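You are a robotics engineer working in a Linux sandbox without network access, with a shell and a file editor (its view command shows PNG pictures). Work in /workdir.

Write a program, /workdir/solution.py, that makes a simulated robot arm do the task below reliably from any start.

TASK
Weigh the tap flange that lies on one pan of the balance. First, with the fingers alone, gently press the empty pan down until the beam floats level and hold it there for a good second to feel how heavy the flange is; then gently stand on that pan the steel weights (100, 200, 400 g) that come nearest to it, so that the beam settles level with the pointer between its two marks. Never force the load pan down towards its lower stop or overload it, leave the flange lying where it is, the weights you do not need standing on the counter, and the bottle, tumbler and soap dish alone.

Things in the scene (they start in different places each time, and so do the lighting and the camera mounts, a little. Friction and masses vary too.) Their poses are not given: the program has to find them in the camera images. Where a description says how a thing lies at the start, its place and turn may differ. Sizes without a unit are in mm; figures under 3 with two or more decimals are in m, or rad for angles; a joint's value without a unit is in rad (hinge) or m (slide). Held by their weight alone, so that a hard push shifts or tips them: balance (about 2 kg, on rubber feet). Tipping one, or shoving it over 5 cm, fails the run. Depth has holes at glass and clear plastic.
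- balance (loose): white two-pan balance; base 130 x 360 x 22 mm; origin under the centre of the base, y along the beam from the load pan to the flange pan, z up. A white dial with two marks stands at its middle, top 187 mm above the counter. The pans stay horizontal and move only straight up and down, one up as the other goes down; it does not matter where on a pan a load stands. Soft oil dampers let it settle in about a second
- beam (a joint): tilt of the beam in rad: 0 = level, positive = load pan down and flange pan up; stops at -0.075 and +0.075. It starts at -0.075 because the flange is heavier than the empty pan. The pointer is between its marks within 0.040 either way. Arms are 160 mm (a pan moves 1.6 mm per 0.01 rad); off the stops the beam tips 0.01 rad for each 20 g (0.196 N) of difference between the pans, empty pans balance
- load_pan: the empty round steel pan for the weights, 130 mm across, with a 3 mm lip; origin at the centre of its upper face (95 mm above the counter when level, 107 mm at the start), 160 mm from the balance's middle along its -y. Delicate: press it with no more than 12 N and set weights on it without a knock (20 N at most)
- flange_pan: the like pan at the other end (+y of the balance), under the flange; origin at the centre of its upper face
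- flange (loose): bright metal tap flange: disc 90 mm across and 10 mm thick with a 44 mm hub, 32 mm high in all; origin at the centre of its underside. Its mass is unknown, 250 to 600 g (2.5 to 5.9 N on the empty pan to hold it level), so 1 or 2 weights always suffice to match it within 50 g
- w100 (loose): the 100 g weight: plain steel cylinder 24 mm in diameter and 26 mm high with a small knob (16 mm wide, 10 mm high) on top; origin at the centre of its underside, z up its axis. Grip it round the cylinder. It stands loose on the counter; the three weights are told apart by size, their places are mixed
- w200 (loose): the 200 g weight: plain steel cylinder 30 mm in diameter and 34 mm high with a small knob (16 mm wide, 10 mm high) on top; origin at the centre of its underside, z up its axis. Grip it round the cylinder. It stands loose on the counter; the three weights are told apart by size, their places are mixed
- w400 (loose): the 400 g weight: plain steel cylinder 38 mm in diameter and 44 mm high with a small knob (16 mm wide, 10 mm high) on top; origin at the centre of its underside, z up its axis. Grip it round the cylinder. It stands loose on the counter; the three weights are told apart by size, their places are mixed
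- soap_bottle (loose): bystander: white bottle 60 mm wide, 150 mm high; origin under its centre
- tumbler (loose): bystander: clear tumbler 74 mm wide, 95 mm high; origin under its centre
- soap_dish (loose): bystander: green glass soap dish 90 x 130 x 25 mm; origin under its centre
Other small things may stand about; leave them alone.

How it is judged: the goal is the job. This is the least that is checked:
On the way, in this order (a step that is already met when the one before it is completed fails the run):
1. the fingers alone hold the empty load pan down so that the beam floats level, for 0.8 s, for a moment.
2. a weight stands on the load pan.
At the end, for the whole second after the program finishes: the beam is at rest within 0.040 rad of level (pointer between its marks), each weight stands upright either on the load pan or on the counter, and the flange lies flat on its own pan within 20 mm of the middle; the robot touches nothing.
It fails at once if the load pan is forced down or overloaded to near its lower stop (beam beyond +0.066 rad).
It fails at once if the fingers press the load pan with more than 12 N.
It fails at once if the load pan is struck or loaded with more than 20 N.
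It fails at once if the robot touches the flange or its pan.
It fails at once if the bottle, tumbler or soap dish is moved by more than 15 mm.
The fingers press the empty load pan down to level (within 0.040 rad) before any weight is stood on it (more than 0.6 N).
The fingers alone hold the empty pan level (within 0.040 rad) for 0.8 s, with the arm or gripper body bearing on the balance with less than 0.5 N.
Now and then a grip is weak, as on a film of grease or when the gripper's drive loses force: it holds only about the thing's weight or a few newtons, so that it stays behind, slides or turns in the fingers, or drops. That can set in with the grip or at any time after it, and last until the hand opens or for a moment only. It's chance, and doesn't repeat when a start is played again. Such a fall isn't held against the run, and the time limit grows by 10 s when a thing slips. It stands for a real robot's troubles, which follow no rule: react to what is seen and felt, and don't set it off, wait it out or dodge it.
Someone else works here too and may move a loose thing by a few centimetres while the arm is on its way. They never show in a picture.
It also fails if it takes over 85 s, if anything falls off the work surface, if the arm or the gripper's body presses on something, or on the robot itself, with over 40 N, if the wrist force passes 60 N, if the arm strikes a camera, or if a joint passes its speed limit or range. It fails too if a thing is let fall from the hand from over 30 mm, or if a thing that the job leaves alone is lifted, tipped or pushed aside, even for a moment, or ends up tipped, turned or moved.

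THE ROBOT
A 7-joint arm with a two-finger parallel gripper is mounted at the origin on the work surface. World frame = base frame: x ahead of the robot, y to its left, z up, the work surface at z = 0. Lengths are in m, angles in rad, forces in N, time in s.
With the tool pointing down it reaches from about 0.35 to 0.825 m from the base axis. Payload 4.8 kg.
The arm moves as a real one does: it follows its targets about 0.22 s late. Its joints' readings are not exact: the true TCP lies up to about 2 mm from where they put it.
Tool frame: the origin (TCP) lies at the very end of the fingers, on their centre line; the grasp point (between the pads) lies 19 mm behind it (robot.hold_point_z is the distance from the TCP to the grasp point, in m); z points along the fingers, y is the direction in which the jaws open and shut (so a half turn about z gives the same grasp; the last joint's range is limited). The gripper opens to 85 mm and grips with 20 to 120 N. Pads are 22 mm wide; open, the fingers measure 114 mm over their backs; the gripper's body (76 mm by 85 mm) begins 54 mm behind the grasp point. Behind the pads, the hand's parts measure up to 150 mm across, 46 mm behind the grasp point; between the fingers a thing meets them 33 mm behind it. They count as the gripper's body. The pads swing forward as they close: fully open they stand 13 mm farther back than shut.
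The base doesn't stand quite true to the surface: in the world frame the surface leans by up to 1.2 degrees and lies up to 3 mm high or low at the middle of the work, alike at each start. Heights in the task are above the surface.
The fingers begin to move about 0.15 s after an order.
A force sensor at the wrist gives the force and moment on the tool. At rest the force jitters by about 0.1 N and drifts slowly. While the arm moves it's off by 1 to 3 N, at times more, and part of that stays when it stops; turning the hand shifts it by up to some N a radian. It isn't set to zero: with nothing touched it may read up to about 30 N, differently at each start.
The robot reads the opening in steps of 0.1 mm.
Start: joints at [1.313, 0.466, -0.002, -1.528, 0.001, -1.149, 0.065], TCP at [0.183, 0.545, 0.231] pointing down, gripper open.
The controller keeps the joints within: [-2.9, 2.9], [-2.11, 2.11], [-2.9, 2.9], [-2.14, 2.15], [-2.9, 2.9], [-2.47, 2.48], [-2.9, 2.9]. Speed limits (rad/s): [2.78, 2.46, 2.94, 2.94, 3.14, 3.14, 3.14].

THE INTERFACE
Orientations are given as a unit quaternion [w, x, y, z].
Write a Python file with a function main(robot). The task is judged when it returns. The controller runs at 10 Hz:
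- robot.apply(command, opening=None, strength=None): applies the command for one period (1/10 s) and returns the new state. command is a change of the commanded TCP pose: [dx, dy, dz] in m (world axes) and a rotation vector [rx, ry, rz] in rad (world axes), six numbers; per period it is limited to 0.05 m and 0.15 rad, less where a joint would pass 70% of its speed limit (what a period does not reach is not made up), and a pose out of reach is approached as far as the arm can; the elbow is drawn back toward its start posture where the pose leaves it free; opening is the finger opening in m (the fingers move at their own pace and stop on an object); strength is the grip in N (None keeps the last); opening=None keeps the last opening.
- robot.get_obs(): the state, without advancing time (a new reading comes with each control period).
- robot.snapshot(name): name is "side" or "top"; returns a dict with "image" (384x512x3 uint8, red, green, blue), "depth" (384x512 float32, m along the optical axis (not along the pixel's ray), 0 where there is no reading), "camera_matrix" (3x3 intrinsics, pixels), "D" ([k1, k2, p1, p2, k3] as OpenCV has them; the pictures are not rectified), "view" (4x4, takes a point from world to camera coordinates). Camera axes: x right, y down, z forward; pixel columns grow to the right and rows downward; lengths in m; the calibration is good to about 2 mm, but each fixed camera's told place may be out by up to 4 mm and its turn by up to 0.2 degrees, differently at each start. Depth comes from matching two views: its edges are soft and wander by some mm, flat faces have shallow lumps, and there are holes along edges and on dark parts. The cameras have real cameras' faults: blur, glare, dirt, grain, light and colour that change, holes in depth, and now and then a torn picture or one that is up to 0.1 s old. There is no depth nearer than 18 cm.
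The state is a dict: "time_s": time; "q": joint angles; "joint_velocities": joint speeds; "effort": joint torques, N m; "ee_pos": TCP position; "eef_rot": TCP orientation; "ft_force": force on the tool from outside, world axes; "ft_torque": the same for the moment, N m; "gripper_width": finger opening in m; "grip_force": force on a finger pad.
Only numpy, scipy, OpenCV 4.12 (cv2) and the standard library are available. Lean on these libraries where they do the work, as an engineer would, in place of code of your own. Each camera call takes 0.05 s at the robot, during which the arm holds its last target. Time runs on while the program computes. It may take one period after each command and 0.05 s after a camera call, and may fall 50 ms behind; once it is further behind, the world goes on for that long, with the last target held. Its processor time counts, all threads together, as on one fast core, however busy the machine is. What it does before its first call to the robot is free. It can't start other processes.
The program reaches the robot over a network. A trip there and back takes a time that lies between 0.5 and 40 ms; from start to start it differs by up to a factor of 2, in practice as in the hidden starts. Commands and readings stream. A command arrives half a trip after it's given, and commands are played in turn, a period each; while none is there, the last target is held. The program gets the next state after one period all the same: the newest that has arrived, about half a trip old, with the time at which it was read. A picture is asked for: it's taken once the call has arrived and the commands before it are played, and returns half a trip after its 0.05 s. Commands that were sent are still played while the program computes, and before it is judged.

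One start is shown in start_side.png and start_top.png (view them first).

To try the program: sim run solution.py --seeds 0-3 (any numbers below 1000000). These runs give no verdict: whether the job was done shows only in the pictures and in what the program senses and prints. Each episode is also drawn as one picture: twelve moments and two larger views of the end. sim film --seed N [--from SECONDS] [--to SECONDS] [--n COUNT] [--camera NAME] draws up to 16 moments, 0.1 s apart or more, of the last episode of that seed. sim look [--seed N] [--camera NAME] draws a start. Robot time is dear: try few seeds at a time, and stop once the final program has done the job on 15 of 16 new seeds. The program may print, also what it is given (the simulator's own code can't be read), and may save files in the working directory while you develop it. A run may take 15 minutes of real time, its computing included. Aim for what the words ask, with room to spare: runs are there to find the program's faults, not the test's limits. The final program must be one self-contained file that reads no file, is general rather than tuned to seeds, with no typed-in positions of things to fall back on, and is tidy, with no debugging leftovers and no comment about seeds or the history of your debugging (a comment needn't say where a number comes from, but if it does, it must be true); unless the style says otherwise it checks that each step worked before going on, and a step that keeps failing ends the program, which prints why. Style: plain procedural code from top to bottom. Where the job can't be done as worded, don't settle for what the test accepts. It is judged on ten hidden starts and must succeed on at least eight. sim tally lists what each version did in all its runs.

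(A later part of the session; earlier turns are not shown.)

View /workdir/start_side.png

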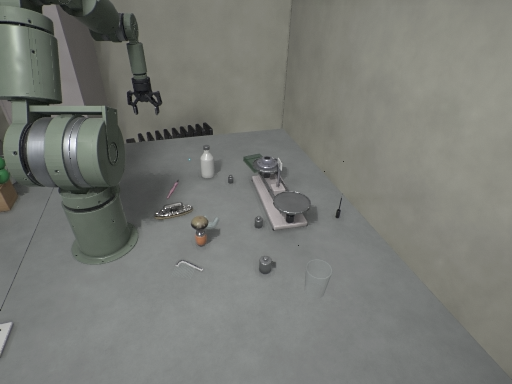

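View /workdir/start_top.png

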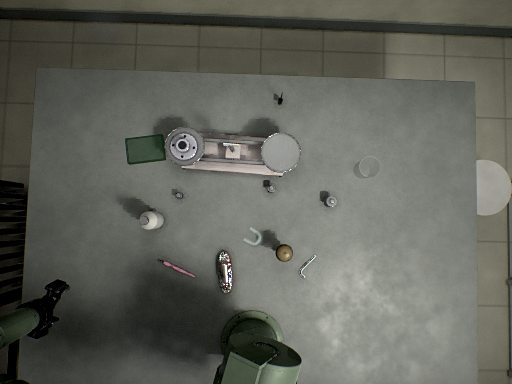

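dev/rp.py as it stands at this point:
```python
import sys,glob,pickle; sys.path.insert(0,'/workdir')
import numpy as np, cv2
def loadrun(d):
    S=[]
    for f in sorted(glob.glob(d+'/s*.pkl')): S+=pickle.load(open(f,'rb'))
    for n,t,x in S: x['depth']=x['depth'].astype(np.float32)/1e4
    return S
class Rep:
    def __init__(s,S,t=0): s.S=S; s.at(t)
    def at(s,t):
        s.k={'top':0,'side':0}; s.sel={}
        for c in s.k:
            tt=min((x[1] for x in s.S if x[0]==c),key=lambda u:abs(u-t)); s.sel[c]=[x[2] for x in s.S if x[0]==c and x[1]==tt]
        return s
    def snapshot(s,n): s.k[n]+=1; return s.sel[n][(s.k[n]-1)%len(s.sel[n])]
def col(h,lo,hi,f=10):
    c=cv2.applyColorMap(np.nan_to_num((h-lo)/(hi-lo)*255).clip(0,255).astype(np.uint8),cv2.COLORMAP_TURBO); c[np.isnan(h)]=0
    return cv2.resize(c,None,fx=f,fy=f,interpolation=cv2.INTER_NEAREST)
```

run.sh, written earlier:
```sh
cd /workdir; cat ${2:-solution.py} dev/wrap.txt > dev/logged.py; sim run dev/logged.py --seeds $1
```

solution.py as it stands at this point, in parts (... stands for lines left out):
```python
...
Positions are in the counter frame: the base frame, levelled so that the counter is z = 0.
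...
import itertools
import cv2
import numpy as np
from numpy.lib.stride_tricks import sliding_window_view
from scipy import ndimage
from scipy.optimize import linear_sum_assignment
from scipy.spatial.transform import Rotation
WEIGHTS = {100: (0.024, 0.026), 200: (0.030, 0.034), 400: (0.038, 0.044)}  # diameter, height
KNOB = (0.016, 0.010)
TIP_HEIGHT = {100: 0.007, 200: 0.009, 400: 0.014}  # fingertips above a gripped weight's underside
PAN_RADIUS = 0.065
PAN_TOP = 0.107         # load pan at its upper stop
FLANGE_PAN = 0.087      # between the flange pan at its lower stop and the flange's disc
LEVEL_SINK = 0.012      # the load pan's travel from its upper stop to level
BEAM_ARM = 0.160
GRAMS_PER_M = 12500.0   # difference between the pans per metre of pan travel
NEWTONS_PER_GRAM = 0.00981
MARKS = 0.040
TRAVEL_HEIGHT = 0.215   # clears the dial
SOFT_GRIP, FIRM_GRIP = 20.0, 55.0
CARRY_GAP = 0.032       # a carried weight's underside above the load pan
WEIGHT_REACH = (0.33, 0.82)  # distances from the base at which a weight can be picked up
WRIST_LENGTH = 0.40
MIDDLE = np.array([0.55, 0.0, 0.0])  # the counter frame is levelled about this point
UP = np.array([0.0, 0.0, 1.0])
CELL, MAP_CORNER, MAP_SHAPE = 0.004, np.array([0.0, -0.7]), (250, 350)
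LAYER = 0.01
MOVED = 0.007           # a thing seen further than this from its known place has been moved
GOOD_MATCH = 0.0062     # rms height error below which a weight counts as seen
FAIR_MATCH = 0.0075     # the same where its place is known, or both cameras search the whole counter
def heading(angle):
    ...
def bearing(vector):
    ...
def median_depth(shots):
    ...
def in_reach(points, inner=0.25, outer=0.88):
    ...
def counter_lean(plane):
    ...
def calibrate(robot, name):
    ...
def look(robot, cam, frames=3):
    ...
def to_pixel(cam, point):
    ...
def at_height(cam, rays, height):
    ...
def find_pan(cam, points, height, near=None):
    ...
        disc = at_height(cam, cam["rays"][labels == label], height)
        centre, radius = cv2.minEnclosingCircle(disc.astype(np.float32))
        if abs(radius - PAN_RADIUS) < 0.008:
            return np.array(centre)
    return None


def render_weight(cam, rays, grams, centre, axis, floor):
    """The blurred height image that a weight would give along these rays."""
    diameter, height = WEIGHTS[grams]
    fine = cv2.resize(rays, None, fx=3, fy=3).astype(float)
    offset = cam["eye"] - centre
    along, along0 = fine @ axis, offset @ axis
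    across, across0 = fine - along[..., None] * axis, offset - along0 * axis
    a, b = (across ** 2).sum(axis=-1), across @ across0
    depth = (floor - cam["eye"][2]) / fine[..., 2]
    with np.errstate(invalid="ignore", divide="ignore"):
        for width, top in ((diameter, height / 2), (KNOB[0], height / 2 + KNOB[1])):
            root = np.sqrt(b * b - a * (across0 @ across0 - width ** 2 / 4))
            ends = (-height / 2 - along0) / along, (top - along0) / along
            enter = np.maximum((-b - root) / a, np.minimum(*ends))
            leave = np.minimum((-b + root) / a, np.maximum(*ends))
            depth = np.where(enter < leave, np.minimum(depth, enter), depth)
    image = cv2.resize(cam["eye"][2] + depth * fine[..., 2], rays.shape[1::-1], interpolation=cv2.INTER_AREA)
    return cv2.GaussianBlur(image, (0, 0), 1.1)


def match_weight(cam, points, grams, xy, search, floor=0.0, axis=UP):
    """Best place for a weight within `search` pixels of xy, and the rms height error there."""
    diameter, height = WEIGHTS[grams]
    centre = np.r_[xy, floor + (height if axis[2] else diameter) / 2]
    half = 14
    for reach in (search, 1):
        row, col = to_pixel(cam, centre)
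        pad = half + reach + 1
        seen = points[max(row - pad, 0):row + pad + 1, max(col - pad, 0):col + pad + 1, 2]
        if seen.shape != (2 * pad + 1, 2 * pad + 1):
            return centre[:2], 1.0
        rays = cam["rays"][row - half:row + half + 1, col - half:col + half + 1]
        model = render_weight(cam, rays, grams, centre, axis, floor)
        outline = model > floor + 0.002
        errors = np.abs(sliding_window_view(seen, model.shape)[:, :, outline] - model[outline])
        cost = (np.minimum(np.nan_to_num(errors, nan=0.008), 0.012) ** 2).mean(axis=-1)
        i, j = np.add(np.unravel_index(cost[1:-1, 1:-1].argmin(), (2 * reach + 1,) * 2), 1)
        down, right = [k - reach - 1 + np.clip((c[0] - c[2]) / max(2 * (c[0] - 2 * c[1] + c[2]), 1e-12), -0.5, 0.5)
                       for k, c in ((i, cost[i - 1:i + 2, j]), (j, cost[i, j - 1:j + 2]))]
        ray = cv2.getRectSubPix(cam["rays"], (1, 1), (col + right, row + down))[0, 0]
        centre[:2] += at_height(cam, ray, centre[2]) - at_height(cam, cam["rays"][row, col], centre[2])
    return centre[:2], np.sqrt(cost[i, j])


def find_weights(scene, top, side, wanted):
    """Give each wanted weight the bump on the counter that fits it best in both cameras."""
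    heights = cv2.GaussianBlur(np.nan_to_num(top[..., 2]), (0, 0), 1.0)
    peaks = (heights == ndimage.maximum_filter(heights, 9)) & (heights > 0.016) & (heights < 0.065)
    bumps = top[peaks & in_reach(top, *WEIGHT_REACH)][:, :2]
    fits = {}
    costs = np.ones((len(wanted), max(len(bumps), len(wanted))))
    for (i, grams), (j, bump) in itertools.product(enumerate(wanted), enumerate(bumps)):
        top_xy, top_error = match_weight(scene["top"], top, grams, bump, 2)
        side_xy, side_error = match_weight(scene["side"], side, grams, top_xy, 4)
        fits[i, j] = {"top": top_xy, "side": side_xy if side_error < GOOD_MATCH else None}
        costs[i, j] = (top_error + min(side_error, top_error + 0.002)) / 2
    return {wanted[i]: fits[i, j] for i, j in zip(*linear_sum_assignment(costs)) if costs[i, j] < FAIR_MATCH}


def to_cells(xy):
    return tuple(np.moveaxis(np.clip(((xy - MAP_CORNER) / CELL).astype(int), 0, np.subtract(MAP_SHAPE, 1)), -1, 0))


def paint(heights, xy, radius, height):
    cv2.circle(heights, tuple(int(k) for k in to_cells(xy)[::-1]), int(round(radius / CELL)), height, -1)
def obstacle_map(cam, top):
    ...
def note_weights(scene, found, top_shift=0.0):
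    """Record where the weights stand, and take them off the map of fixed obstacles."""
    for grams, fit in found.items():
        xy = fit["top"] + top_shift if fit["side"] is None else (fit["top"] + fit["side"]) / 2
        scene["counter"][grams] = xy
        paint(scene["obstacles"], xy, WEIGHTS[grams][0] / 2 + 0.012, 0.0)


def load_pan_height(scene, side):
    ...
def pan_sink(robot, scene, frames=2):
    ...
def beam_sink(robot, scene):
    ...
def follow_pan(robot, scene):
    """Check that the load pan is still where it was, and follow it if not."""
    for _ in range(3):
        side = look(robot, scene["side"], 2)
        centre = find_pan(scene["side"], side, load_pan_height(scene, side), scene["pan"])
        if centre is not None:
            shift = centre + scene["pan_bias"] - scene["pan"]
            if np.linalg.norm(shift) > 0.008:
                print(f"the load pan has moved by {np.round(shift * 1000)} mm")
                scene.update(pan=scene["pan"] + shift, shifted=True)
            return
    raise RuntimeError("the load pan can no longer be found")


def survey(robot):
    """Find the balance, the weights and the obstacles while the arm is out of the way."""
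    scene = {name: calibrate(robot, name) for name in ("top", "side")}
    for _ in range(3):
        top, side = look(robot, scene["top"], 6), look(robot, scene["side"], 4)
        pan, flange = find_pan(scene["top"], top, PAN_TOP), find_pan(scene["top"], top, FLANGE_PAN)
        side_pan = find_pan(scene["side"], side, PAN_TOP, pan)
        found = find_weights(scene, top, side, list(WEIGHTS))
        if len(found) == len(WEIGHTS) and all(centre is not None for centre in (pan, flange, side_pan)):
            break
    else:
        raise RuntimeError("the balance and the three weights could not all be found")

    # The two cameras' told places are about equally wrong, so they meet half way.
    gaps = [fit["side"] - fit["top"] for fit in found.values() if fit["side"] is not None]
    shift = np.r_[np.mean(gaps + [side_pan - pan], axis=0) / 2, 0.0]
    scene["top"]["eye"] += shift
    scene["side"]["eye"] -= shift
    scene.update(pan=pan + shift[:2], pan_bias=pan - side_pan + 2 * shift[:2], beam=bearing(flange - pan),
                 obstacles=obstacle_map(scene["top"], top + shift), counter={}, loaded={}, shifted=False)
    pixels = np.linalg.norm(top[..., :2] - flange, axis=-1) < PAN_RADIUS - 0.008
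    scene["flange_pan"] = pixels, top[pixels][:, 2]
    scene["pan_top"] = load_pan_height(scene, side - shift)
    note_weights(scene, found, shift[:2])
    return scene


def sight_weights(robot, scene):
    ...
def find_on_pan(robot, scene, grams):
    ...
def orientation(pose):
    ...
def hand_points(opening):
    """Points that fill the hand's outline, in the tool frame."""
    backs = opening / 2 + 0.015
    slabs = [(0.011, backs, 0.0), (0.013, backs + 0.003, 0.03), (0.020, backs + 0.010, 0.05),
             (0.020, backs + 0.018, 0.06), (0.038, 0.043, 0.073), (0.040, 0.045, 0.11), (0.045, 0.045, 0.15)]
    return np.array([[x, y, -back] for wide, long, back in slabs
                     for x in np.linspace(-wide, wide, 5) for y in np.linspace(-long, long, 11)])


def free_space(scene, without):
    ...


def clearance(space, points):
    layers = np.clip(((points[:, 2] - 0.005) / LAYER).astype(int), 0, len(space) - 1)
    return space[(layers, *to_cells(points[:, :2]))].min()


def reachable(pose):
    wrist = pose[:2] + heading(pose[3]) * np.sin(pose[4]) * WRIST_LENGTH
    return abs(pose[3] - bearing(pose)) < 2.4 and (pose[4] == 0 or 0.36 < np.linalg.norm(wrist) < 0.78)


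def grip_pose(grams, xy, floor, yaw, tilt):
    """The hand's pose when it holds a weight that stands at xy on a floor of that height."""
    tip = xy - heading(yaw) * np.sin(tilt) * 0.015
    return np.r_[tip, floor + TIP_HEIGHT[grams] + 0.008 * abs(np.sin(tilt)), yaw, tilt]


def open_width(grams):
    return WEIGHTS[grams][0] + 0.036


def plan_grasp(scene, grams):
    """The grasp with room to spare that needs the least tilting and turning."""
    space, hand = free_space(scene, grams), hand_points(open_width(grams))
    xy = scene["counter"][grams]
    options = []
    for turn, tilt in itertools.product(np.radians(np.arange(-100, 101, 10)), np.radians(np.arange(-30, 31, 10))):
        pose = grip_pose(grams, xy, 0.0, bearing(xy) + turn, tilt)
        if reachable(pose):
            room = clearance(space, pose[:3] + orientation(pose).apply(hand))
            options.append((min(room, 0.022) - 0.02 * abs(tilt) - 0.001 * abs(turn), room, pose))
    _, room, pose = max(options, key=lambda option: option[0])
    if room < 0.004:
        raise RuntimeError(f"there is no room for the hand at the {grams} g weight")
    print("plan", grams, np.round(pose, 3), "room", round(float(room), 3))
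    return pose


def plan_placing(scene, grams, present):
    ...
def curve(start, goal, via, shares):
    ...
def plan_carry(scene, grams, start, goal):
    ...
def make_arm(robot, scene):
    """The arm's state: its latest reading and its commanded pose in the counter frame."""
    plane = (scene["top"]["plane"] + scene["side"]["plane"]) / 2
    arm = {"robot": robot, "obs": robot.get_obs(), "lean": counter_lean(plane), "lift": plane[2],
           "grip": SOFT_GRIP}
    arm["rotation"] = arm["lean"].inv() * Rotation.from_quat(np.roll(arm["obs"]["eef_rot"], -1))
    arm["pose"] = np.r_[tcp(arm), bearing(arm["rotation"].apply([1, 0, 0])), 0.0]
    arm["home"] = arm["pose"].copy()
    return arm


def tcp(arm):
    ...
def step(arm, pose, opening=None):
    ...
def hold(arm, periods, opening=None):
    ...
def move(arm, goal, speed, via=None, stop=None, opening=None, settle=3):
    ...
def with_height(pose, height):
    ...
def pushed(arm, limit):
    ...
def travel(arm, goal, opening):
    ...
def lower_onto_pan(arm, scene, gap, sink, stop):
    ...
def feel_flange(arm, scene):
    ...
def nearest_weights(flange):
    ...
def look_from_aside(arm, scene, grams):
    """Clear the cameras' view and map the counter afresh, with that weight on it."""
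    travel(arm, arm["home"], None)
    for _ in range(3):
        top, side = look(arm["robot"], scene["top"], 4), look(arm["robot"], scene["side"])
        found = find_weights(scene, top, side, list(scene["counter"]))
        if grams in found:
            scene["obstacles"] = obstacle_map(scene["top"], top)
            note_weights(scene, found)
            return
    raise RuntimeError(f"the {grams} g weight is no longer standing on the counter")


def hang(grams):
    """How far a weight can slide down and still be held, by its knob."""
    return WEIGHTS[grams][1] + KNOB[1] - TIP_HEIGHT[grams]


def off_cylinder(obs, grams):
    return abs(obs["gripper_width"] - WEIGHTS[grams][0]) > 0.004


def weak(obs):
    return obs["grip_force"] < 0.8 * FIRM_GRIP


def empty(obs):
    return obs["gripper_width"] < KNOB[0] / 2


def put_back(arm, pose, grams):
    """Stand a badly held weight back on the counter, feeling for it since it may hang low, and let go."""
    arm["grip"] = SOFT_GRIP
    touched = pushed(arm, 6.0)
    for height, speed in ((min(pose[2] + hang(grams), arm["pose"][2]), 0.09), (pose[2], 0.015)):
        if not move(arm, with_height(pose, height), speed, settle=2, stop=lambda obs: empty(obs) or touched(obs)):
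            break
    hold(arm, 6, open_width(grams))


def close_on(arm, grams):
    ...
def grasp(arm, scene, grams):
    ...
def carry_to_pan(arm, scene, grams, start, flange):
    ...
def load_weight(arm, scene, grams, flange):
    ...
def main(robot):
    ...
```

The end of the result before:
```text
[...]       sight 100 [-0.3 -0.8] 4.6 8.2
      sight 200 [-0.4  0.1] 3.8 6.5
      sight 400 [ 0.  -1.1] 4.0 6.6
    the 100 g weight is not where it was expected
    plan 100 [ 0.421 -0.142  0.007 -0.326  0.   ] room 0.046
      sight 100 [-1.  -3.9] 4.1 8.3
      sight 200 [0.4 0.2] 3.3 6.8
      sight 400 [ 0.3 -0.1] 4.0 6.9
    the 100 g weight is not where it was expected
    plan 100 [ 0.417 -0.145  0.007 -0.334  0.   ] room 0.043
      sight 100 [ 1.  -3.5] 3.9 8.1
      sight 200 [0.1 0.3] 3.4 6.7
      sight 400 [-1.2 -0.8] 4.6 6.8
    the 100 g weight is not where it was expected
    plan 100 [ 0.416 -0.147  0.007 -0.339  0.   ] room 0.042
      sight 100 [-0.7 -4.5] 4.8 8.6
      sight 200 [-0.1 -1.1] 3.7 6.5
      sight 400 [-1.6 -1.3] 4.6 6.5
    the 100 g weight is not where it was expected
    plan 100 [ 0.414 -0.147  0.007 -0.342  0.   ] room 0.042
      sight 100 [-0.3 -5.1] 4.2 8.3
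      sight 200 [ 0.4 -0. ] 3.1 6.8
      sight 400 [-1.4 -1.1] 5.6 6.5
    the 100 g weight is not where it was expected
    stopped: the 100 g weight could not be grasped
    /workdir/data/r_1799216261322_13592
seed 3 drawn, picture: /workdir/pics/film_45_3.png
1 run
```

```bash
cd /workdir; python3 - <<'E'
import pickle,numpy as np
log=pickle.load(open('data/r_1799216140582_9157/log.pkl','rb'))
c=np.cumsum([l[0][2] for l in log])+log[0][2]['ee_pos'][2]
for l,z in zip(log,c):
    o=l[2]
    if 30.3<o['time_s']<32: print('%.1f cmd %.1f z %.1f F %.1f grip %.1f w %.1f'%(o['time_s'],z*1e3,o['ee_pos'][2]*1e3,o['ft_force'][2]-log[60][2]['ft_force'][2],o['grip_force'],o['gripper_width']*1e3))
E
cat > dev/t9.py <<'E'
import sys,re; sys.path.insert(0,'/workdir/dev')
from rp import *
from solution import *
np.set_printoptions(precision=1,suppress=True,linewidth=200)
rows=[]
for d,xy in (('data/r_1799216064150_2683',(.503,-.001)),('data/r_1799216261322_13592',(.421,-.142))):
    S=loadrun(d); r=Rep(S); sc=survey(r); ts=sorted({x[1] for x in S if x[0]=='top'}); print(ts)
    for t in [t for t in ts if t>30][:2]:
        r.at(t); out=[]; tot=0
        for n in ('top','side'):
            P=look(r,sc[n],4); a,b=to_pixel(sc[n],np.r_[xy,.012])
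            im=np.mean([x['image'] for x in r.sel[n] if x['image'] is not None],0).astype(np.uint8)
            out+=[col(P[a-12:a+12,b-12:b+12,2],-.005,.04,11),cv2.resize(im[a-12:a+12,b-12:b+12,::-1],None,fx=11,fy=11,interpolation=cv2.INTER_CUBIC)]
            e=np.array([match_weight(sc[n],P,100,xy,3,axis=np.r_[heading(k),0])[1] for k in np.radians(np.arange(0,360,30))])*1e3; tot=tot+e
            print(n,'up %.1f'%(match_weight(sc[n],P,100,xy,3)[1]*1e3),e)
        print('   best',tot.argmin()*30); rows.append(np.hstack(out))
cv2.imwrite('dev/p.png',np.vstack(rows))
E
python3 dev/t9.py
```

View /workdir/dev/p.png

```text
30.3 cmd 28.0 z 33.8 F -3.7 grip 55.5 w 36.5
30.4 cmd 26.1 z 31.7 F -3.9 grip 55.5 w 36.5
30.5 cmd 24.3 z 29.6 F -3.9 grip 55.5 w 36.5
30.6 cmd 22.7 z 27.7 F -3.3 grip 55.5 w 36.5
30.7 cmd 21.2 z 25.8 F -3.5 grip 55.5 w 36.5
30.8 cmd 20.0 z 24.2 F -3.5 grip 55.5 w 36.5
30.9 cmd 19.0 z 22.7 F -3.9 grip 55.5 w 36.5
31.0 cmd 18.2 z 21.4 F -3.7 grip 55.5 w 36.5
31.1 cmd 17.8 z 20.3 F -3.7 grip 55.5 w 36.5
31.2 cmd 17.6 z 20.1 F 40.3 grip 59.9 w 36.5
31.3 cmd 20.1 z 20.1 F 43.9 grip 60.3 w 36.5
31.4 cmd 20.1 z 20.1 F 39.5 grip 60.2 w 36.5
31.5 cmd 20.1 z 20.0 F 14.9 grip 33.8 w 37.0
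31.6 cmd 20.1 z 19.9 F 0.3 grip 0.0 w 50.9
31.7 cmd 20.1 z 19.9 F 0.3 grip 0.0 w 65.6
31.8 cmd 20.1 z 19.9 F 0.1 grip 0.0 w 73.9
31.9 cmd 20.1 z 19.9 F 0.1 grip 0.0 w 74.0
[0, 15.6083, 35.2083, 42.9833]
top up 5.9 [5.6 4.4 3.  3.8 5.3 5.9 5.6 4.8 2.9 3.1 5.1 6. ]
side up 6.0 [7.5 7.6 6.5 4.9 5.9 7.  7.6 7.6 6.4 4.5 5.7 7. ]
   best 270
top up 5.9 [5.8 4.9 3.1 3.5 5.1 5.8 5.8 5.1 2.8 2.7 5.  6. ]
side up 5.9 [7.2 7.4 6.  4.7 5.8 6.8 7.1 7.3 6.1 4.5 5.7 6.9]
   best 270
[0, 15.325, 40.775, 53.1417, 65.5083, 77.875, 90.2333]
top up 6.6 [6.6 6.5 5.7 4.2 4.7 6.2 6.5 6.6 5.6 3.9 4.5 5.9]
side up 4.5 [5.9 5.8 4.8 2.4 4.4 5.6 6.1 6.2 4.9 1.8 4.2 5.7]
   best 270
top up 5.4 [5.8 5.8 4.3 3.4 4.5 6.  6.  5.6 4.4 2.4 4.4 5.9]
side up 4.9 [6.2 6.3 4.9 2.8 4.8 6.  6.3 6.5 5.1 1.9 5.  6.2]
   best 270
```

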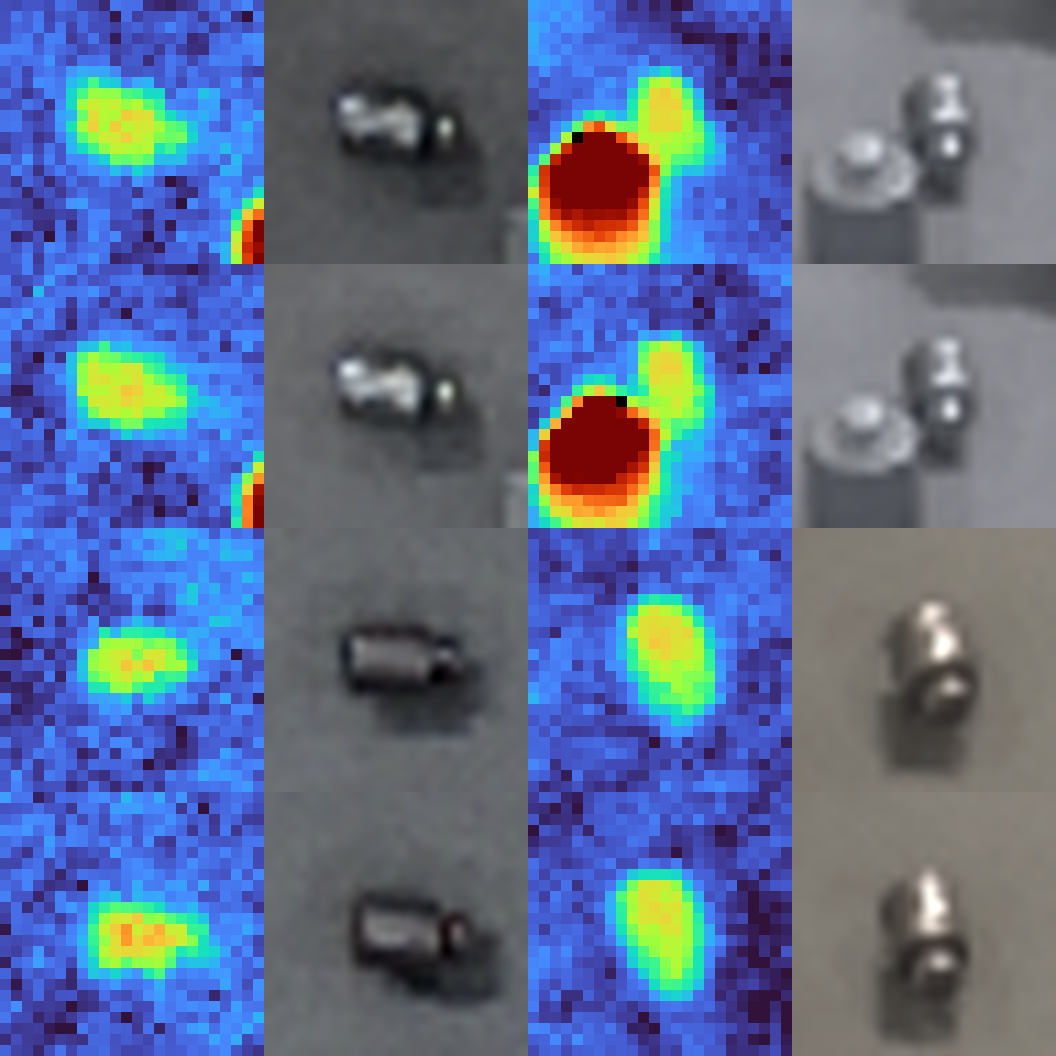

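```bash
cd /workdir; python3 - <<'E'
import pickle,numpy as np,glob
n=0
for d in sorted(glob.glob('data/r_*')):
    log=pickle.load(open(d+'/log.pkl','rb'))
    g=lambda k:np.array([l[2][k] for l in log]); t=g('time_s'); G=g('grip_force'); w=g('gripper_width'); p=g('ee_pos')
    held=(G>1.5)&(w>.012); e=np.flatnonzero(np.diff(np.r_[0,held,0])).reshape(-1,2)
    for a,b in e:
        if b-a<6: continue
        n+=1; x=G[a:b-2]; dr=np.flatnonzero(x<np.maximum.accumulate(x)*.9)
        if len(dr): print(d[-12:],'w %.0f'%(w[a+4]*1e3),'held %.1f s, onset after %.1f s at z=%.0f, min %.1f, lasts %d'%(t[b-1]-t[a],t[a+dr[0]]-t[a],p[a+dr[0],2]*1e3,x[dr].min(),len(dr)))
print(n)
E
sim tally | tail -20
```

```text
027699_23221 w 23 held 1.2 s, onset after 0.4 s at z=10, min 1.8, lasts 7
027699_23221 w 24 held 1.2 s, onset after 0.4 s at z=10, min 3.2, lasts 7
143491_12247 w 24 held 1.0 s, onset after 0.4 s at z=10, min 3.6, lasts 5
5567342_1048 w 23 held 11.4 s, onset after 0.9 s at z=9, min 21.5, lasts 92
637311_15774 w 23 held 8.0 s, onset after 0.5 s at z=9, min 17.8, lasts 67
643503_15936 w 38 held 9.8 s, onset after 0.1 s at z=17, min 1.7, lasts 3
5894269_8745 w 24 held 2.3 s, onset after 0.4 s at z=9, min 1.9, lasts 18
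261322_13592 w 36 held 0.8 s, onset after 0.3 s at z=9, min 13.7, lasts 4
56
version 1, dev/grab.py: 2 runs, on seeds 0-1; peak wrist force 0 N, highest fall 0 mm, largest shift of a thing to be left alone 0 mm
version 2, dev/grab.py: 10 runs, on seeds 2-11; peak wrist force 0 N, highest fall 0 mm, largest shift of a thing to be left alone 0 mm
version 3, dev/exp1.py: 1 runs, on seeds 0; peak wrist force 8 N, highest fall 0 mm, largest shift of a thing to be left alone 0 mm
version 4, dev/logged.py: 3 runs, on seeds 0-2; peak wrist force 36 N, highest fall 0 mm, largest shift of a thing to be left alone 0 mm
version 5, dev/logged.py: 1 runs, on seeds 3; peak wrist force 19 N, highest fall 0 mm, largest shift of a thing to be left alone 0 mm
version 6, dev/logged.py: 8 runs, on seeds 4-11; peak wrist force 34 N, highest fall 0 mm, largest shift of a thing to be left alone 0 mm
version 7, dev/logged.py: 2 runs, on seeds 10-11; peak wrist force 6 N, highest fall 0 mm, largest shift of a thing to be left alone 0 mm
version 8, dev/logged.py: 6 runs, on seeds 7,12-16; peak wrist force 29 N, highest fall 0 mm, largest shift of a thing to be left alone 0 mm
version 9, dev/logged.py: 8 runs, on seeds 17-24; peak wrist force 16 N, highest fall 0 mm, largest shift of a thing to be left alone 0 mm
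version 10, dev/logged.py: 2 runs, on seeds 19,22; peak wrist force 12 N, highest fall 90 mm, largest shift of a thing to be left alone 0 mm
version 11, dev/logged.py: 1 runs, on seeds 5; peak wrist force 44 N, highest fall 0 mm, largest shift of a thing to be left alone 0 mm
version 12, dev/logged.py: 1 runs, on seeds 3; peak wrist force 24 N, highest fall 89 mm, largest shift of a thing to be left alone 0 mm
The program as it stands hasn't run.
```

```bash
cd /workdir; cp solution.py dev/v1.py; python3 - <<'E'
import pickle,numpy as np,glob
A=[];B=[]
for d in sorted(glob.glob('data/r_*')):
    for l in pickle.load(open(d+'/log.pkl','rb'))[::5]:
        o=l[2];q=o['q']
        if abs(q[2])<.02 and abs(q[4])<.05:
            a=np.cumsum([q[1],-q[3],-q[5]]); A+=[[*np.sin(a),0],[*np.cos(a),1]]; B+=[np.hypot(*o['ee_pos'][:2]),o['ee_pos'][2]]
c=np.linalg.lstsq(np.array(A),np.array(B),rcond=None);print('upper, fore, wrist, shoulder',c[0],c[1],len(B))
E
python3 - <<'E'
s=open('/workdir/solution.py').read()
def rep(a,b):
    global s
    assert s.count(a)==1,(a,s.count(a)); s=s.replace(a,b)
def between(a,b,new):
    global s
    i=s.index(a); j=s.index(b,i) if b else len(s); s=s[:i]+new+s[j:]
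rep('WEIGHT_REACH =','STEEP = np.pi / 4       # a fallen weight is gripped at this tilt and stood up at the opposite one\nWEIGHT_REACH =')
# matcher without a floor, with a knob heading
rep('def render_weight(cam, rays, grams, centre, axis, floor):','def render_weight(cam, rays, grams, centre, axis):')
rep('a weight would give along these rays','a weight on the counter would give along these rays')
rep('depth = (floor - cam["eye"][2]) / fine[..., 2]','depth = -cam["eye"][2] / fine[..., 2]')
between('def match_weight','    half = 14','''def match_weight(cam, points, grams, xy, search, knob=None):
    """Best place for a weight within `search` pixels of xy, and the rms height error there.

    The weight stands upright, or lies with its knob at the heading `knob`.
    """
    diameter, height = WEIGHTS[grams]
    axis = UP if knob is None else np.r_[heading(knob), 0.0]
    centre = np.r_[xy, (height if knob is None else diameter) / 2]
''')
rep('centre, axis, floor)','centre, axis)')
rep('model > floor + 0.002','model > 0.002')
between('def find_weights','def to_cells','''def fit_weight(scene, top, side, grams, xy, knob):
    """Match a weight near xy in both cameras; the side one may have it hidden."""
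    top_xy, top_error = match_weight(scene["top"], top, grams, xy, 2, knob)
    side_xy, side_error = match_weight(scene["side"], side, grams, top_xy, 4, knob)
    return {"top": top_xy, "side": side_xy if side_error < GOOD_MATCH else None, "knob": knob,
            "error": (top_error + min(side_error, top_error + 0.002)) / 2}


def find_weights(scene, top, side, wanted, handled=None):
    """Give each wanted weight the bump on the counter that fits it best. The handled one may have fallen over."""
    heights = cv2.GaussianBlur(np.nan_to_num(top[..., 2]), (0, 0), 1.0)
    peaks = (heights == ndimage.maximum_filter(heights, 9)) & (heights > 0.016) & (heights < 0.065)
    bumps = top[peaks & in_reach(top, *WEIGHT_REACH)]
    fits = {}
    errors = np.ones((len(wanted), max(len(bumps), len(wanted))))
    for (i, grams), (j, bump) in itertools.product(enumerate(wanted), enumerate(bumps)):
        knobs = [None]
        if grams == handled and bump[2] < WEIGHTS[grams][0] + 0.012:
            knobs += list(np.radians(np.arange(0, 360, 15)))
        fits[i, j] = min((fit_weight(scene, top, side, grams, bump[:2], knob) for knob in knobs),
                         key=lambda fit: fit["error"])
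        errors[i, j] = fits[i, j]["error"]
    return {wanted[i]: fits[i, j] for i, j in zip(*linear_sum_assignment(errors)) if errors[i, j] < FAIR_MATCH}


''')
rep('''        scene["counter"][grams] = xy
        paint(scene["obstacles"], xy, WEIGHTS[grams][0] / 2 + 0.012, 0.0)
''','''        scene["counter"][grams], scene["knobs"][grams] = xy, fit["knob"]
        paint(scene["obstacles"], xy, WEIGHTS[grams][0] / 2 + 0.012, 0.0)
        if fit["knob"] is not None:
            paint(scene["obstacles"], xy + heading(fit["knob"]) * 0.012, WEIGHTS[grams][0] / 2 + 0.012, 0.0)
''')
rep('"""Record where the weights stand, and','"""Record where and how the weights lie, and')
rep('counter={}, loaded={}','counter={}, knobs={}, loaded={}')
rep('''(0.045, 0.045, 0.15)]''','''(0.045, 0.045, 0.15),
             (0.045, 0.045, 0.19), (0.050, 0.050, 0.23), (0.050, 0.050, 0.27)]''')
between('def reachable','def open_width','''def reachable(pose):
    """Within the last joint's range, and with a leaning wrist neither too far out nor in line with the forearm."""
    wrist = pose[:2] + heading(pose[3]) * np.sin(pose[4]) * WRIST_LENGTH
    nearest = 0.43 if abs(pose[4]) > 0.6 else 0.36
    return abs(pose[3] - bearing(pose)) < 2.4 and (pose[4] == 0 or nearest < np.linalg.norm(wrist) < 0.80)


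def grip_pose(grams, xy, floor, yaw, tilt):
    """The hand's pose when it holds a weight that stands at xy on a floor of that height."""
    most = WEIGHTS[grams][0] / 2 - 0.011
    tip = xy - heading(yaw) * np.clip(0.015 * np.sin(tilt), -most, most)
    return np.r_[tip, floor + TIP_HEIGHT[grams] + 0.008 * abs(np.sin(tilt)), yaw, tilt]


def lying_pose(xy, yaw, tilt):
    """The hand's pose when it holds a weight that lies at xy along the yaw heading."""
    return np.r_[xy - heading(yaw) * 0.003 * np.sin(tilt), 0.005 + 0.008 * np.sin(tilt), yaw, tilt]


''')
between('def plan_grasp','def curve','''def room_at(space, grams, pose):
    """The open hand's clearance in that pose and all the way down to it; none if it is out of reach."""
    if not reachable(pose):
        return 0.0
    return clearance(space, pose[:3] + orientation(pose).apply(hand_points(open_width(grams))))


def roomiest(space, grams, options):
    """Of (pose, penalty) pairs, the pose with room to spare and the least penalty."""
    rooms = [room_at(space, grams, pose) for pose, _ in options]
    best = np.argmax([min(room, 0.022) - penalty - (room == 0) for room, (_, penalty) in zip(rooms, options)])
    if rooms[best] == 0:
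        raise RuntimeError(f"there is no room for the hand at the {grams} g weight")
    print("plan", grams, np.round(options[best][0], 3), "room", round(float(rooms[best]), 3))
    return options[best][0]


def plan_grasp(scene, grams):
    """A grasp of a standing weight with little tilting and turning."""
    xy = scene["counter"][grams]
    return roomiest(free_space(scene, grams), grams, [
        (grip_pose(grams, xy, 0.0, bearing(xy) + turn, tilt), 0.02 * abs(tilt) + 0.001 * abs(turn))
        for turn in np.radians(np.arange(-100, 101, 10)) for tilt in np.radians(np.arange(-30, 31, 10))])


def plan_placing(scene, grams, yaw, tilt):
    """The pose that stands a weight on the load pan, beside any other and with the jaws opening past it."""
    middle = -0.010 * heading(scene["beam"])  # a little away from the dial
    away, distance = scene["beam"] - np.pi / 2, 0.028
    for offset in scene["loaded"].values():
        away, distance = bearing(middle - offset), max(0.056 - np.linalg.norm(middle - offset), 0.02)
    spot = middle + heading(away) * distance
    spot = scene["pan"] + spot * min(1.0, 0.038 / np.linalg.norm(spot))
    if tilt == -STEEP:  # lean between the robot and the dial, out of the side camera's line of sight
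        return grip_pose(grams, spot, PAN_TOP, scene["beam"] - 0.75 * np.pi, tilt)
    poses = [grip_pose(grams, spot, PAN_TOP, away + k * np.pi, tilt) for k in range(-2, 3)]
    return min(poses, key=lambda pose: abs(pose[3] - yaw) + 10 * (not reachable(pose)))


''')
rep('''    for _ in range(3):
        if np.linalg.norm(tcp(arm) - goal[:3]) < 0.006:
            return
        hold(arm, 5)
        if np.linalg.norm(tcp(arm) - goal[:3]) >= 0.006:
            arm["pose"] = np.r_[tcp(arm), goal[3:]]
            move(arm, goal, 0.2, settle=4)
''','''    for _ in range(3):
        if not arrived(arm):
            hold(arm, 5)
        if arrived(arm):
            return
        arm["pose"], arm["rotation"] = np.r_[tcp(arm), goal[3:]], tool_rotation(arm)  # make up what was cut short
        move(arm, goal, 0.2, settle=4)
''')
rep('''    arm["rotation"] = arm["lean"].inv() * Rotation.from_quat(np.roll(arm["obs"]["eef_rot"], -1))
''','''    arm["rotation"] = tool_rotation(arm)
''')
rep('''def step(''','''def tool_rotation(arm):
    return arm["lean"].inv() * Rotation.from_quat(np.roll(arm["obs"]["eef_rot"], -1))


def arrived(arm):
    return (np.linalg.norm(tcp(arm) - arm["pose"][:3]) < 0.006
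            and (tool_rotation(arm) * arm["rotation"].inv()).magnitude() < 0.03)


def step(''')
rep('''        top, side = look(arm["robot"], scene["top"], 4), look(arm["robot"], scene["side"])
        found = find_weights(scene, top, side, list(scene["counter"]))''','''        top, side = look(arm["robot"], scene["top"], 6), look(arm["robot"], scene["side"], 4)
        found = find_weights(scene, top, side, list(scene["counter"]), grams)''')
rep('is no longer standing on the counter','can no longer be found on the counter')
between('def hang(','def off_cyl','')
between('def put_back','def main','''def shut_softly(arm, grams):
    """Close the fingers slowly. Returns whether they are round the weight's cylinder; if not they open again."""
    arm["grip"] = SOFT_GRIP
    for spare in (0.014, 0.008, 0.005, 0.003, 0.0015, 0.0, -0.001):
        hold(arm, 1, WEIGHTS[grams][0] + spare)
    hold(arm, 3, 0.0)
    if off_cylinder(arm["obs"], grams):
        hold(arm, 5, open_width(grams))
        return False
    return True


def grip_firmly(arm, grams):
    """Grip a weight and raise it just off the counter, anew if the grip is weak. Returns whether it is firm.

    The grip is tightened only in the air, because closing pads push a resting weight onto the counter.
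    """
    pose = arm["pose"]
    for _ in range(4):
        if not shut_softly(arm, grams):
            return False
        move(arm, with_height(pose, pose[2] + 0.006), 0.02, settle=1)
        arm["grip"] = FIRM_GRIP
        hold(arm, 5)
        obs = arm["obs"]
        print("  grip", obs["gripper_width"], round(obs["grip_force"], 1), np.round((tcp(arm) - arm["pose"][:3]) * 1e3, 1))
        if not (off_cylinder(obs, grams) or weak(obs)):
            return True
        print(f"the grip on the {grams} g weight is weak; gripping again")
        move(arm, with_height(pose, pose[2] + 0.002), 0.007, stop=pushed(arm, 6.0), settle=2)
        hold(arm, 5, open_width(grams))
        if not move(arm, pose, 0.02, stop=pushed(arm, 6.0), settle=1):
            return False
    return False


def reach_standing(arm, scene, grams, trust_map):
    """Bring the open fingers down round a standing weight, looking again on the way. Returns whether that worked."""
    sight_weights(arm["robot"], scene)
    for _ in range(3):
        pose = plan_grasp(scene, grams)
        travel(arm, pose, open_width(grams))
        if not move(arm, with_height(pose, 0.10), 0.15, stop=pushed(arm, 10.0)):
            return False
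        moves = sight_weights(arm["robot"], scene)
        if max(moves.values(), default=0.0) <= MOVED:
            pose = grip_pose(grams, scene["counter"][grams], 0.0, *pose[3:])
            return (grams in moves or trust_map) and move(arm, pose, 0.06, stop=pushed(arm, 6.0), settle=4)
        print("a weight has moved; planning the grasp again")
    return False


def descend(arm, pose):
    return (move(arm, with_height(pose, pose[2] + 0.035), 0.15, stop=pushed(arm, 10.0), settle=0)
            and move(arm, pose, 0.035, stop=pushed(arm, 6.0), settle=4))


def reach_lying(arm, scene, grams):
    """Bring the open fingers round a fallen weight, leaning towards its knob. Returns whether that worked.

    Where the hand cannot lean that way, it first lays the weight down where it can.
    """
    space, xy = free_space(scene, grams), scene["counter"][grams]
    knob = bearing(xy) + bearing(heading(scene["knobs"][grams] - bearing(xy)))
    pose = lying_pose(xy, knob, STEEP)
    if room_at(space, grams, pose) < 0.010:
        flip = np.pi * np.round((bearing(xy) - knob) / np.pi)
        above = roomiest(space, grams, [(lying_pose(xy, knob + flip, 0.0), 0.0)])
        places = [xy + 0.04 * np.array(shift) for shift in itertools.product(range(-2, 3), repeat=2)]
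        layings = [(place, bearing(place) + turn) for place in places for turn in np.radians(np.arange(-105, 106, 35))]
        pose = roomiest(space, grams, [
            (lying_pose(place, yaw, STEEP), 0.05 * np.linalg.norm(place - xy) + 0.001 * abs(yaw - knob))
            for place, yaw in layings
            if in_reach(place, 0.40, 0.75) and room_at(space, grams, lying_pose(place, yaw + flip, 0.0)) > 0.010])
        xy = pose[:2] + heading(pose[3]) * 0.003 * np.sin(STEEP)
        laid = lying_pose(xy, pose[3] + flip, 0.0) + np.r_[0.002 * UP, 0.0, 0.0]
        travel(arm, above, open_width(grams))
        if not (descend(arm, above) and shut_softly(arm, grams)):
            return False
        travel(arm, laid, None)
        held = not empty(arm["obs"]) and descend(arm, laid)
        hold(arm, 6, open_width(grams))
        if not held:
            return False
    travel(arm, pose, open_width(grams))
    return descend(arm, pose)


def pick_up(arm, scene, grams):
    """Grip a weight firmly. Returns the hand's tilt at which the weight is upright."""
    if scene["shifted"]:
        look_from_aside(arm, scene, grams)
    for attempt in range(4):
        standing = scene["knobs"][grams] is None
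        reached = reach_standing(arm, scene, grams, attempt > 0) if standing else reach_lying(arm, scene, grams)
        if reached and grip_firmly(arm, grams):
            return arm["pose"][4] if standing else -STEEP
        print(f"the {grams} g weight was not gripped; looking again")
        look_from_aside(arm, scene, grams)
    raise RuntimeError(f"the {grams} g weight could not be gripped")


def carry_to_pan(arm, scene, grams, tilt, flange):
    """Bring the gripped weight to rest on the load pan. Returns False if it slips away first."""
    goal = plan_placing(scene, grams, arm["pose"][3], tilt)
    via, height = plan_carry(scene, grams, arm["pose"], goal)
    print("  carry", via, height, np.round(goal, 3))
    slide = WEIGHTS[grams][1] + KNOB[1] - TIP_HEIGHT[grams]  # how much lower it hangs if caught by its knob
    for extra, slipped in ((0.0, lambda obs: off_cylinder(obs, grams)), (slide, empty)):
        if (move(arm, with_height(arm["pose"], height + extra), 0.09, stop=slipped, settle=1)
                and move(arm, with_height(goal, height + extra), 0.15, via, stop=slipped, settle=4)):
            break
        hold(arm, 3)
        if empty(arm["obs"]):
            return False
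        via = None
    follow_pan(arm["robot"], scene)
    goal = plan_placing(scene, grams, goal[3], tilt)
    move(arm, with_height(goal, arm["pose"][2]), 0.06, settle=0)
    move(arm, with_height(goal, goal[2] + CARRY_GAP + extra), 0.06, settle=0)
    balanced = LEVEL_SINK + (sum(scene["loaded"]) + grams - flange) / GRAMS_PER_M
    blocked = pushed(arm, 10.0)
    return lower_onto_pan(arm, scene, CARRY_GAP, min(balanced, LEVEL_SINK), lambda obs: empty(obs) or blocked(obs))


def load_weight(arm, scene, grams, flange):
    """Take a weight from the counter to the load pan, and see that it stands there."""
    for _ in range(3):
        tilt = pick_up(arm, scene, grams)
        if not carry_to_pan(arm, scene, grams, tilt, flange):
            print(f"the {grams} g weight slipped", arm["obs"]["time_s"], tcp(arm), arm["obs"]["gripper_width"])
        hold(arm, 7, open_width(grams))
        move(arm, with_height(arm["pose"], TRAVEL_HEIGHT), 0.12)
        offset = find_on_pan(arm["robot"], scene, grams)
        if offset is not None:
            scene["loaded"][grams] = offset
            del scene["counter"][grams]
            return
        look_from_aside(arm, scene, grams)
        print("  found", scene["counter"][grams], scene["knobs"][grams])
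    raise RuntimeError(f"the {grams} g weight keeps slipping")


''')
open('/workdir/solution.py','w').write(s)
E
cat > dev/t10.py <<'E'
import sys,re,time; sys.path.insert(0,'/workdir/dev')
from rp import *
from solution import *
import solution
bad=0;n=0
for d in sorted(glob.glob('data/r_*')):
    S=loadrun(d); r=Rep(S); sc=survey(r); top,side=look(r,sc['top'],6),look(r,sc['side'],4)
    for g in WEIGHTS:
        f=find_weights(sc,top,side,list(WEIGHTS),g); n+=1
        if f[g]['knob'] is not None or np.linalg.norm(f[g]['top']-sc['counter'][g])>.008: print('BAD',d,g,f[g])
print(n)
for d in ('data/r_1799216064150_2683','data/r_1799216261322_13592'):
    S=loadrun(d); r=Rep(S); sc=survey(r)
    for t in sorted({x[1] for x in S if x[0]=='top' and x[1]>30}):
        r.at(t); top,side=look(r,sc['top'],4),look(r,sc['side'],3); t0=time.time(); f=find_weights(sc,top,side,list(WEIGHTS),100); print(f[100],time.time()-t0)
E
python3 dev/t10.py
```

```text
upper, fore, wrist, shoulder [0.46518331 0.4017536  0.35135543 0.3321084 ] [0.00086281] 818
87
{'top': array([0.50597876, 0.00575432], dtype=float32), 'side': array([0.5039053, 0.0055438], dtype=float32), 'knob': np.float64(4.4505895925855405), 'error': np.float64(0.003261079718586365)} 0.10978460311889648
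{'top': array([0.505689  , 0.00459346], dtype=float32), 'side': array([0.5049315 , 0.00445076], dtype=float32), 'knob': np.float64(4.4505895925855405), 'error': np.float64(0.0030867245238796427)} 0.11089658737182617
{'top': array([ 0.42055953, -0.13778716], dtype=float32), 'side': array([ 0.42321816, -0.13612004], dtype=float32), 'knob': np.float64(4.71238898038469), 'error': np.float64(0.0029493331576988966)} 0.10123562812805176
{'top': array([ 0.4169765 , -0.13960713], dtype=float32), 'side': array([ 0.41895646, -0.14036769], dtype=float32), 'knob': np.float64(4.71238898038469), 'error': np.float64(0.0020178047191669684)} 0.09882664680480957
{'top': array([ 0.4152601, -0.1427618], dtype=float32), 'side': array([ 0.41790894, -0.14085199], dtype=float32), 'knob': np.float64(4.4505895925855405), 'error': np.float64(0.0024869494275595394)} 0.10765743255615234
{'top': array([ 0.41409466, -0.14320922], dtype=float32), 'side': array([ 0.41570768, -0.1419115 ], dtype=float32), 'knob': np.float64(4.1887902047863905), 'error': np.float64(0.0025670232436574335)} 0.09383821487426758
{'top': array([ 0.41499385, -0.14562804], dtype=float32), 'side': array([ 0.41570845, -0.14337157], dtype=float32), 'knob': np.float64(4.4505895925855405), 'error': np.float64(0.0025328828661664083)} 0.10799169540405273
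```

```bash
cd /workdir; python3 - <<'E'
import pickle,numpy as np,glob
np.set_printoptions(precision=3,suppress=True,linewidth=200)
from scipy.spatial.transform import Rotation as R
A=[];B=[];L=[]
for d in sorted(glob.glob('data/r_*')):
    log=pickle.load(open(d+'/log.pkl','rb'))
    o=min((l[2] for l in log),key=lambda o:o['q'][3]); L.append(np.r_[o['q'],np.hypot(*o['ee_pos'][:2]),o['ee_pos'][2],R.from_quat(np.roll(o['eef_rot'],-1)).apply([0,0,1])])
    for l in log[::5]:
        o=l[2];q=o['q']
        if abs(q[2])<.02 and abs(q[4])<.05:
            a=np.cumsum([q[1],-q[3],-q[5]]); A+=[[*np.sin(a),0,1],[*np.cos(a),1,0]]; B+=[np.hypot(*o['ee_pos'][:2]),o['ee_pos'][2]]
c=np.linalg.lstsq(np.array(A),np.array(B),rcond=None);print(c[0],c[1])
L=np.array(L); print(L[np.argsort(L[:,3])][:12])
E
```

```text
[0.464 0.401 0.351 0.332 0.001] [0.001]
[[ 0.36   0.562  0.131 -2.129  0.643 -0.199 -1.228  0.506  0.01   0.173  0.295 -0.94 ]
 [ 0.205  0.563 -0.169 -2.123  0.189 -0.468 -0.07   0.399  0.023  0.001 -0.005 -1.   ]
 [ 0.701  0.587 -0.083 -2.099  0.077 -0.453  0.029  0.425  0.012  0.011 -0.007 -1.   ]
 [ 0.548  0.595 -0.092 -2.097  0.095 -0.445  0.011  0.425  0.01   0.012 -0.006 -1.   ]
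 [ 0.461  0.579 -0.081 -2.094  0.069 -0.463  0.034  0.428  0.017  0.012 -0.009 -1.   ]
 [ 0.075  0.59  -0.104 -2.094  0.116 -0.453 -0.013  0.424  0.013  0.01  -0.007 -1.   ]
 [-0.026  0.6   -0.11  -2.089  0.126 -0.445 -0.02   0.427  0.01   0.013 -0.01  -1.   ]
 [ 0.049  0.583 -0.108 -2.088  0.116 -0.465 -0.012  0.426  0.017  0.01  -0.008 -1.   ]
 [-0.154  0.603 -0.122 -2.075  0.147 -0.459 -0.043  0.428  0.012  0.01  -0.007 -1.   ]
 [-0.267  0.612 -0.108 -2.064  0.133 -0.459 -0.032  0.435  0.009  0.011 -0.008 -1.   ]
 [ 0.305  0.604 -0.092 -2.055  0.095 -0.479  0.005  0.44   0.013  0.009 -0.006 -1.   ]
 [ 0.458  0.599 -0.06  -2.03   0.055 -0.507  0.039  0.454  0.018  0.01  -0.004 -1.   ]]
```

```bash
cd /workdir; python3 - <<'E'
s=open('/workdir/solution.py').read()
def rep(a,b):
    global s
    assert s.count(a)==1,(a,s.count(a)); s=s.replace(a,b)
rep('WRIST_LENGTH = 0.40','WRIST_LENGTH = 0.35')
rep('''    """Within the last joint's range, and with a leaning wrist neither too far out nor in line with the forearm."""''','''    """Whether the last joint and the elbow are within their ranges."""''')
rep('''    nearest = 0.43 if abs(pose[4]) > 0.6 else 0.36
''','')
rep('(pose[4] == 0 or nearest < np.linalg.norm(wrist) < 0.80)','0.41 < np.linalg.norm(wrist) < 0.81')
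rep('in_reach(place, 0.40, 0.75) and ','')
open('/workdir/solution.py','w').write(s)
E
cat > dev/mk.sh <<'E'
cd /workdir; (cat solution.py; echo "TRIGGER=lambda o,d: $2; NP=$3; FAKEWEAK=False" | sed 's/; /\n/g'; cat dev/fault.txt) > dev/f_$1.py
E
bash dev/mk.sh a "d>0.06" 2; bash dev/run.sh 22,10,1 dev/f_a.py | tee dev/out.txt | grep -v -e sight
```

```text
seed 22: stopped at 85.00 s: out of time (85.0 s, 0.38 s of it while the program computed)
  peaks (forces smoothed over 0.04 s; joint_speed as a share of its limit): {'wrist_N': 12.13, 'joint_speed': 0.49}
  printed:
      lower 16.6 gap -6.6 sunk 3.5
      lower 9.0 gap -15.6 sunk 12.4
    feel [290. 279.] [-1.   3.1] 0.04 92.2
    the flange feels like 285 g; loading (100, 200)
    plan 100 [0.498 0.183 0.007 0.352 0.   ] room 0.025
      grip 0.021721 56.2 [0.4 0.5 1. ]
      carry [ 0.51503921 -0.17784069] 0.14600000000000002 [ 0.68  -0.18   0.114  0.047  0.   ]
    FAULT 29.5 [0.50186869 0.11880187 0.14957201]
    the 100 g weight slipped 30.4 [ 0.53298266 -0.04953312  0.14897797] 0.0
      found [0.5078703  0.00799733] 4.4505895925855405
    plan 100 [0.508 0.008 0.005 1.309 0.   ] room 0.022
    plan 100 [ 0.508  0.09   0.011 -1.661  0.785] room 0.017
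      grip 0.021186 55.9 [0.1 0.5 1.2]
      carry [ 0.52066313 -0.17757594] 0.15165685424949238 [ 0.68  -0.181  0.12  -0.738 -0.785]
      lower 16.3 gap 15.7 sunk 0.0
      lower 16.3 gap -0.6 sunk 1.1
      lower 3.6 gap -4.2 sunk 5.1
      on pan 55 33.7 [ 24. -14.]
    plan 200 [ 0.469 -0.174  0.009 -0.355  0.   ] room 0.045
      grip 0.028248 55.4 [0.4 0.3 0.7]
      carry None 0.148 [ 0.62  -0.176  0.116 -0.18   0.   ]
      lower 16.3 gap 15.7 sunk 0.4
      lower 16.3 gap -0.7 sunk 1.8
      lower 10.2 gap -10.9 sunk 10.8
    /workdir/data/r_1799216716570_19519
seed 10: ran (37.75 s, 0.23 s of it while the program computed)
  peaks (forces smoothed over 0.04 s; joint_speed as a share of its limit): {'wrist_N': 14.18, 'joint_speed': 0.25}
  printed:
      lower 17.0 gap -7.0 sunk 7.8
      lower 4.7 gap -11.7 sunk 12.3
    feel [346. 338.] [-1.5  2.6] -0.03 96.8
    the flange feels like 342 g; loading (100, 200)
    plan 100 [ 0.394 -0.299  0.007 -0.649  0.   ] room 0.11
      grip 0.021828 56.2 [ 0.7 -0.   1. ]
      carry None 0.14600000000000002 [ 0.588 -0.089  0.114 -0.145  0.   ]
    FAULT 28.1 [ 0.44453705 -0.24392951  0.15209969]
    the 100 g weight slipped 29.0 [ 0.54460192 -0.13503354  0.14574906] 0.0
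    stopped: the 100 g weight can no longer be found on the counter
    /workdir/data/r_1799216679571_19523
seed 1: stopped at 85.00 s: out of time (85.0 s, 0.4 s of it while the program computed)
  peaks (forces smoothed over 0.04 s; joint_speed as a share of its limit): {'wrist_N': 12.77, 'joint_speed': 0.41}
  printed:
      lower 17.0 gap -7.0 sunk 8.0
      lower 4.5 gap -11.5 sunk 12.0
    feel [265. 257.] [-1.6  2.6] 0.01 96.9
    the flange feels like 261 g; loading (100, 200)
    plan 100 [ 0.417 -0.233  0.007 -0.51   0.   ] room 0.047
      grip 0.021828 56.4 [0.3 1.2 0.3]
      carry None 0.14600000000000002 [ 0.713 -0.068  0.114  0.179  0.   ]
    FAULT 28.6667 [ 0.47416221 -0.19978722  0.1489842 ]
    the 100 g weight slipped 29.5667 [ 0.60989837 -0.12428916  0.14431642] 0.0
      found [ 0.5796458 -0.1290017] 0.7853981633974483
    plan 100 [ 0.58  -0.129  0.005  0.785  0.   ] room 0.02
    plan 100 [ 0.54  -0.171  0.011  1.529  0.785] room 0.032
      grip 0.021186 55.6 [0.1 0.6 0.6]
      carry None 0.15165685424949238 [ 0.714 -0.068  0.12  -0.606 -0.785]
      lower 17.0 gap 15.0 sunk -1.0
      lower 17.0 gap -2.0 sunk 2.2
      lower 2.0 gap -4.0 sunk 4.4
      on pan 49 33.5 [28. -4.]
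    plan 200 [0.413 0.257 0.009 0.557 0.   ] room 0.07
      grip 0.028141 57.6 [0.4 0.6 1. ]
      carry [ 0.47779793 -0.09995668] 0.148 [ 0.657 -0.079  0.116  0.216  0.   ]
      lower 17.0 gap 15.0 sunk -1.0
      lower 17.0 gap -2.0 sunk 2.0
    /workdir/data/r_1799216724436_19520
seed 1 drawn, picture: /workdir/pics/film_48_1.png
seed 10 drawn, picture: /workdir/pics/film_48_10.png
seed 22 drawn, picture: /workdir/pics/film_48_22.png
3 run
```

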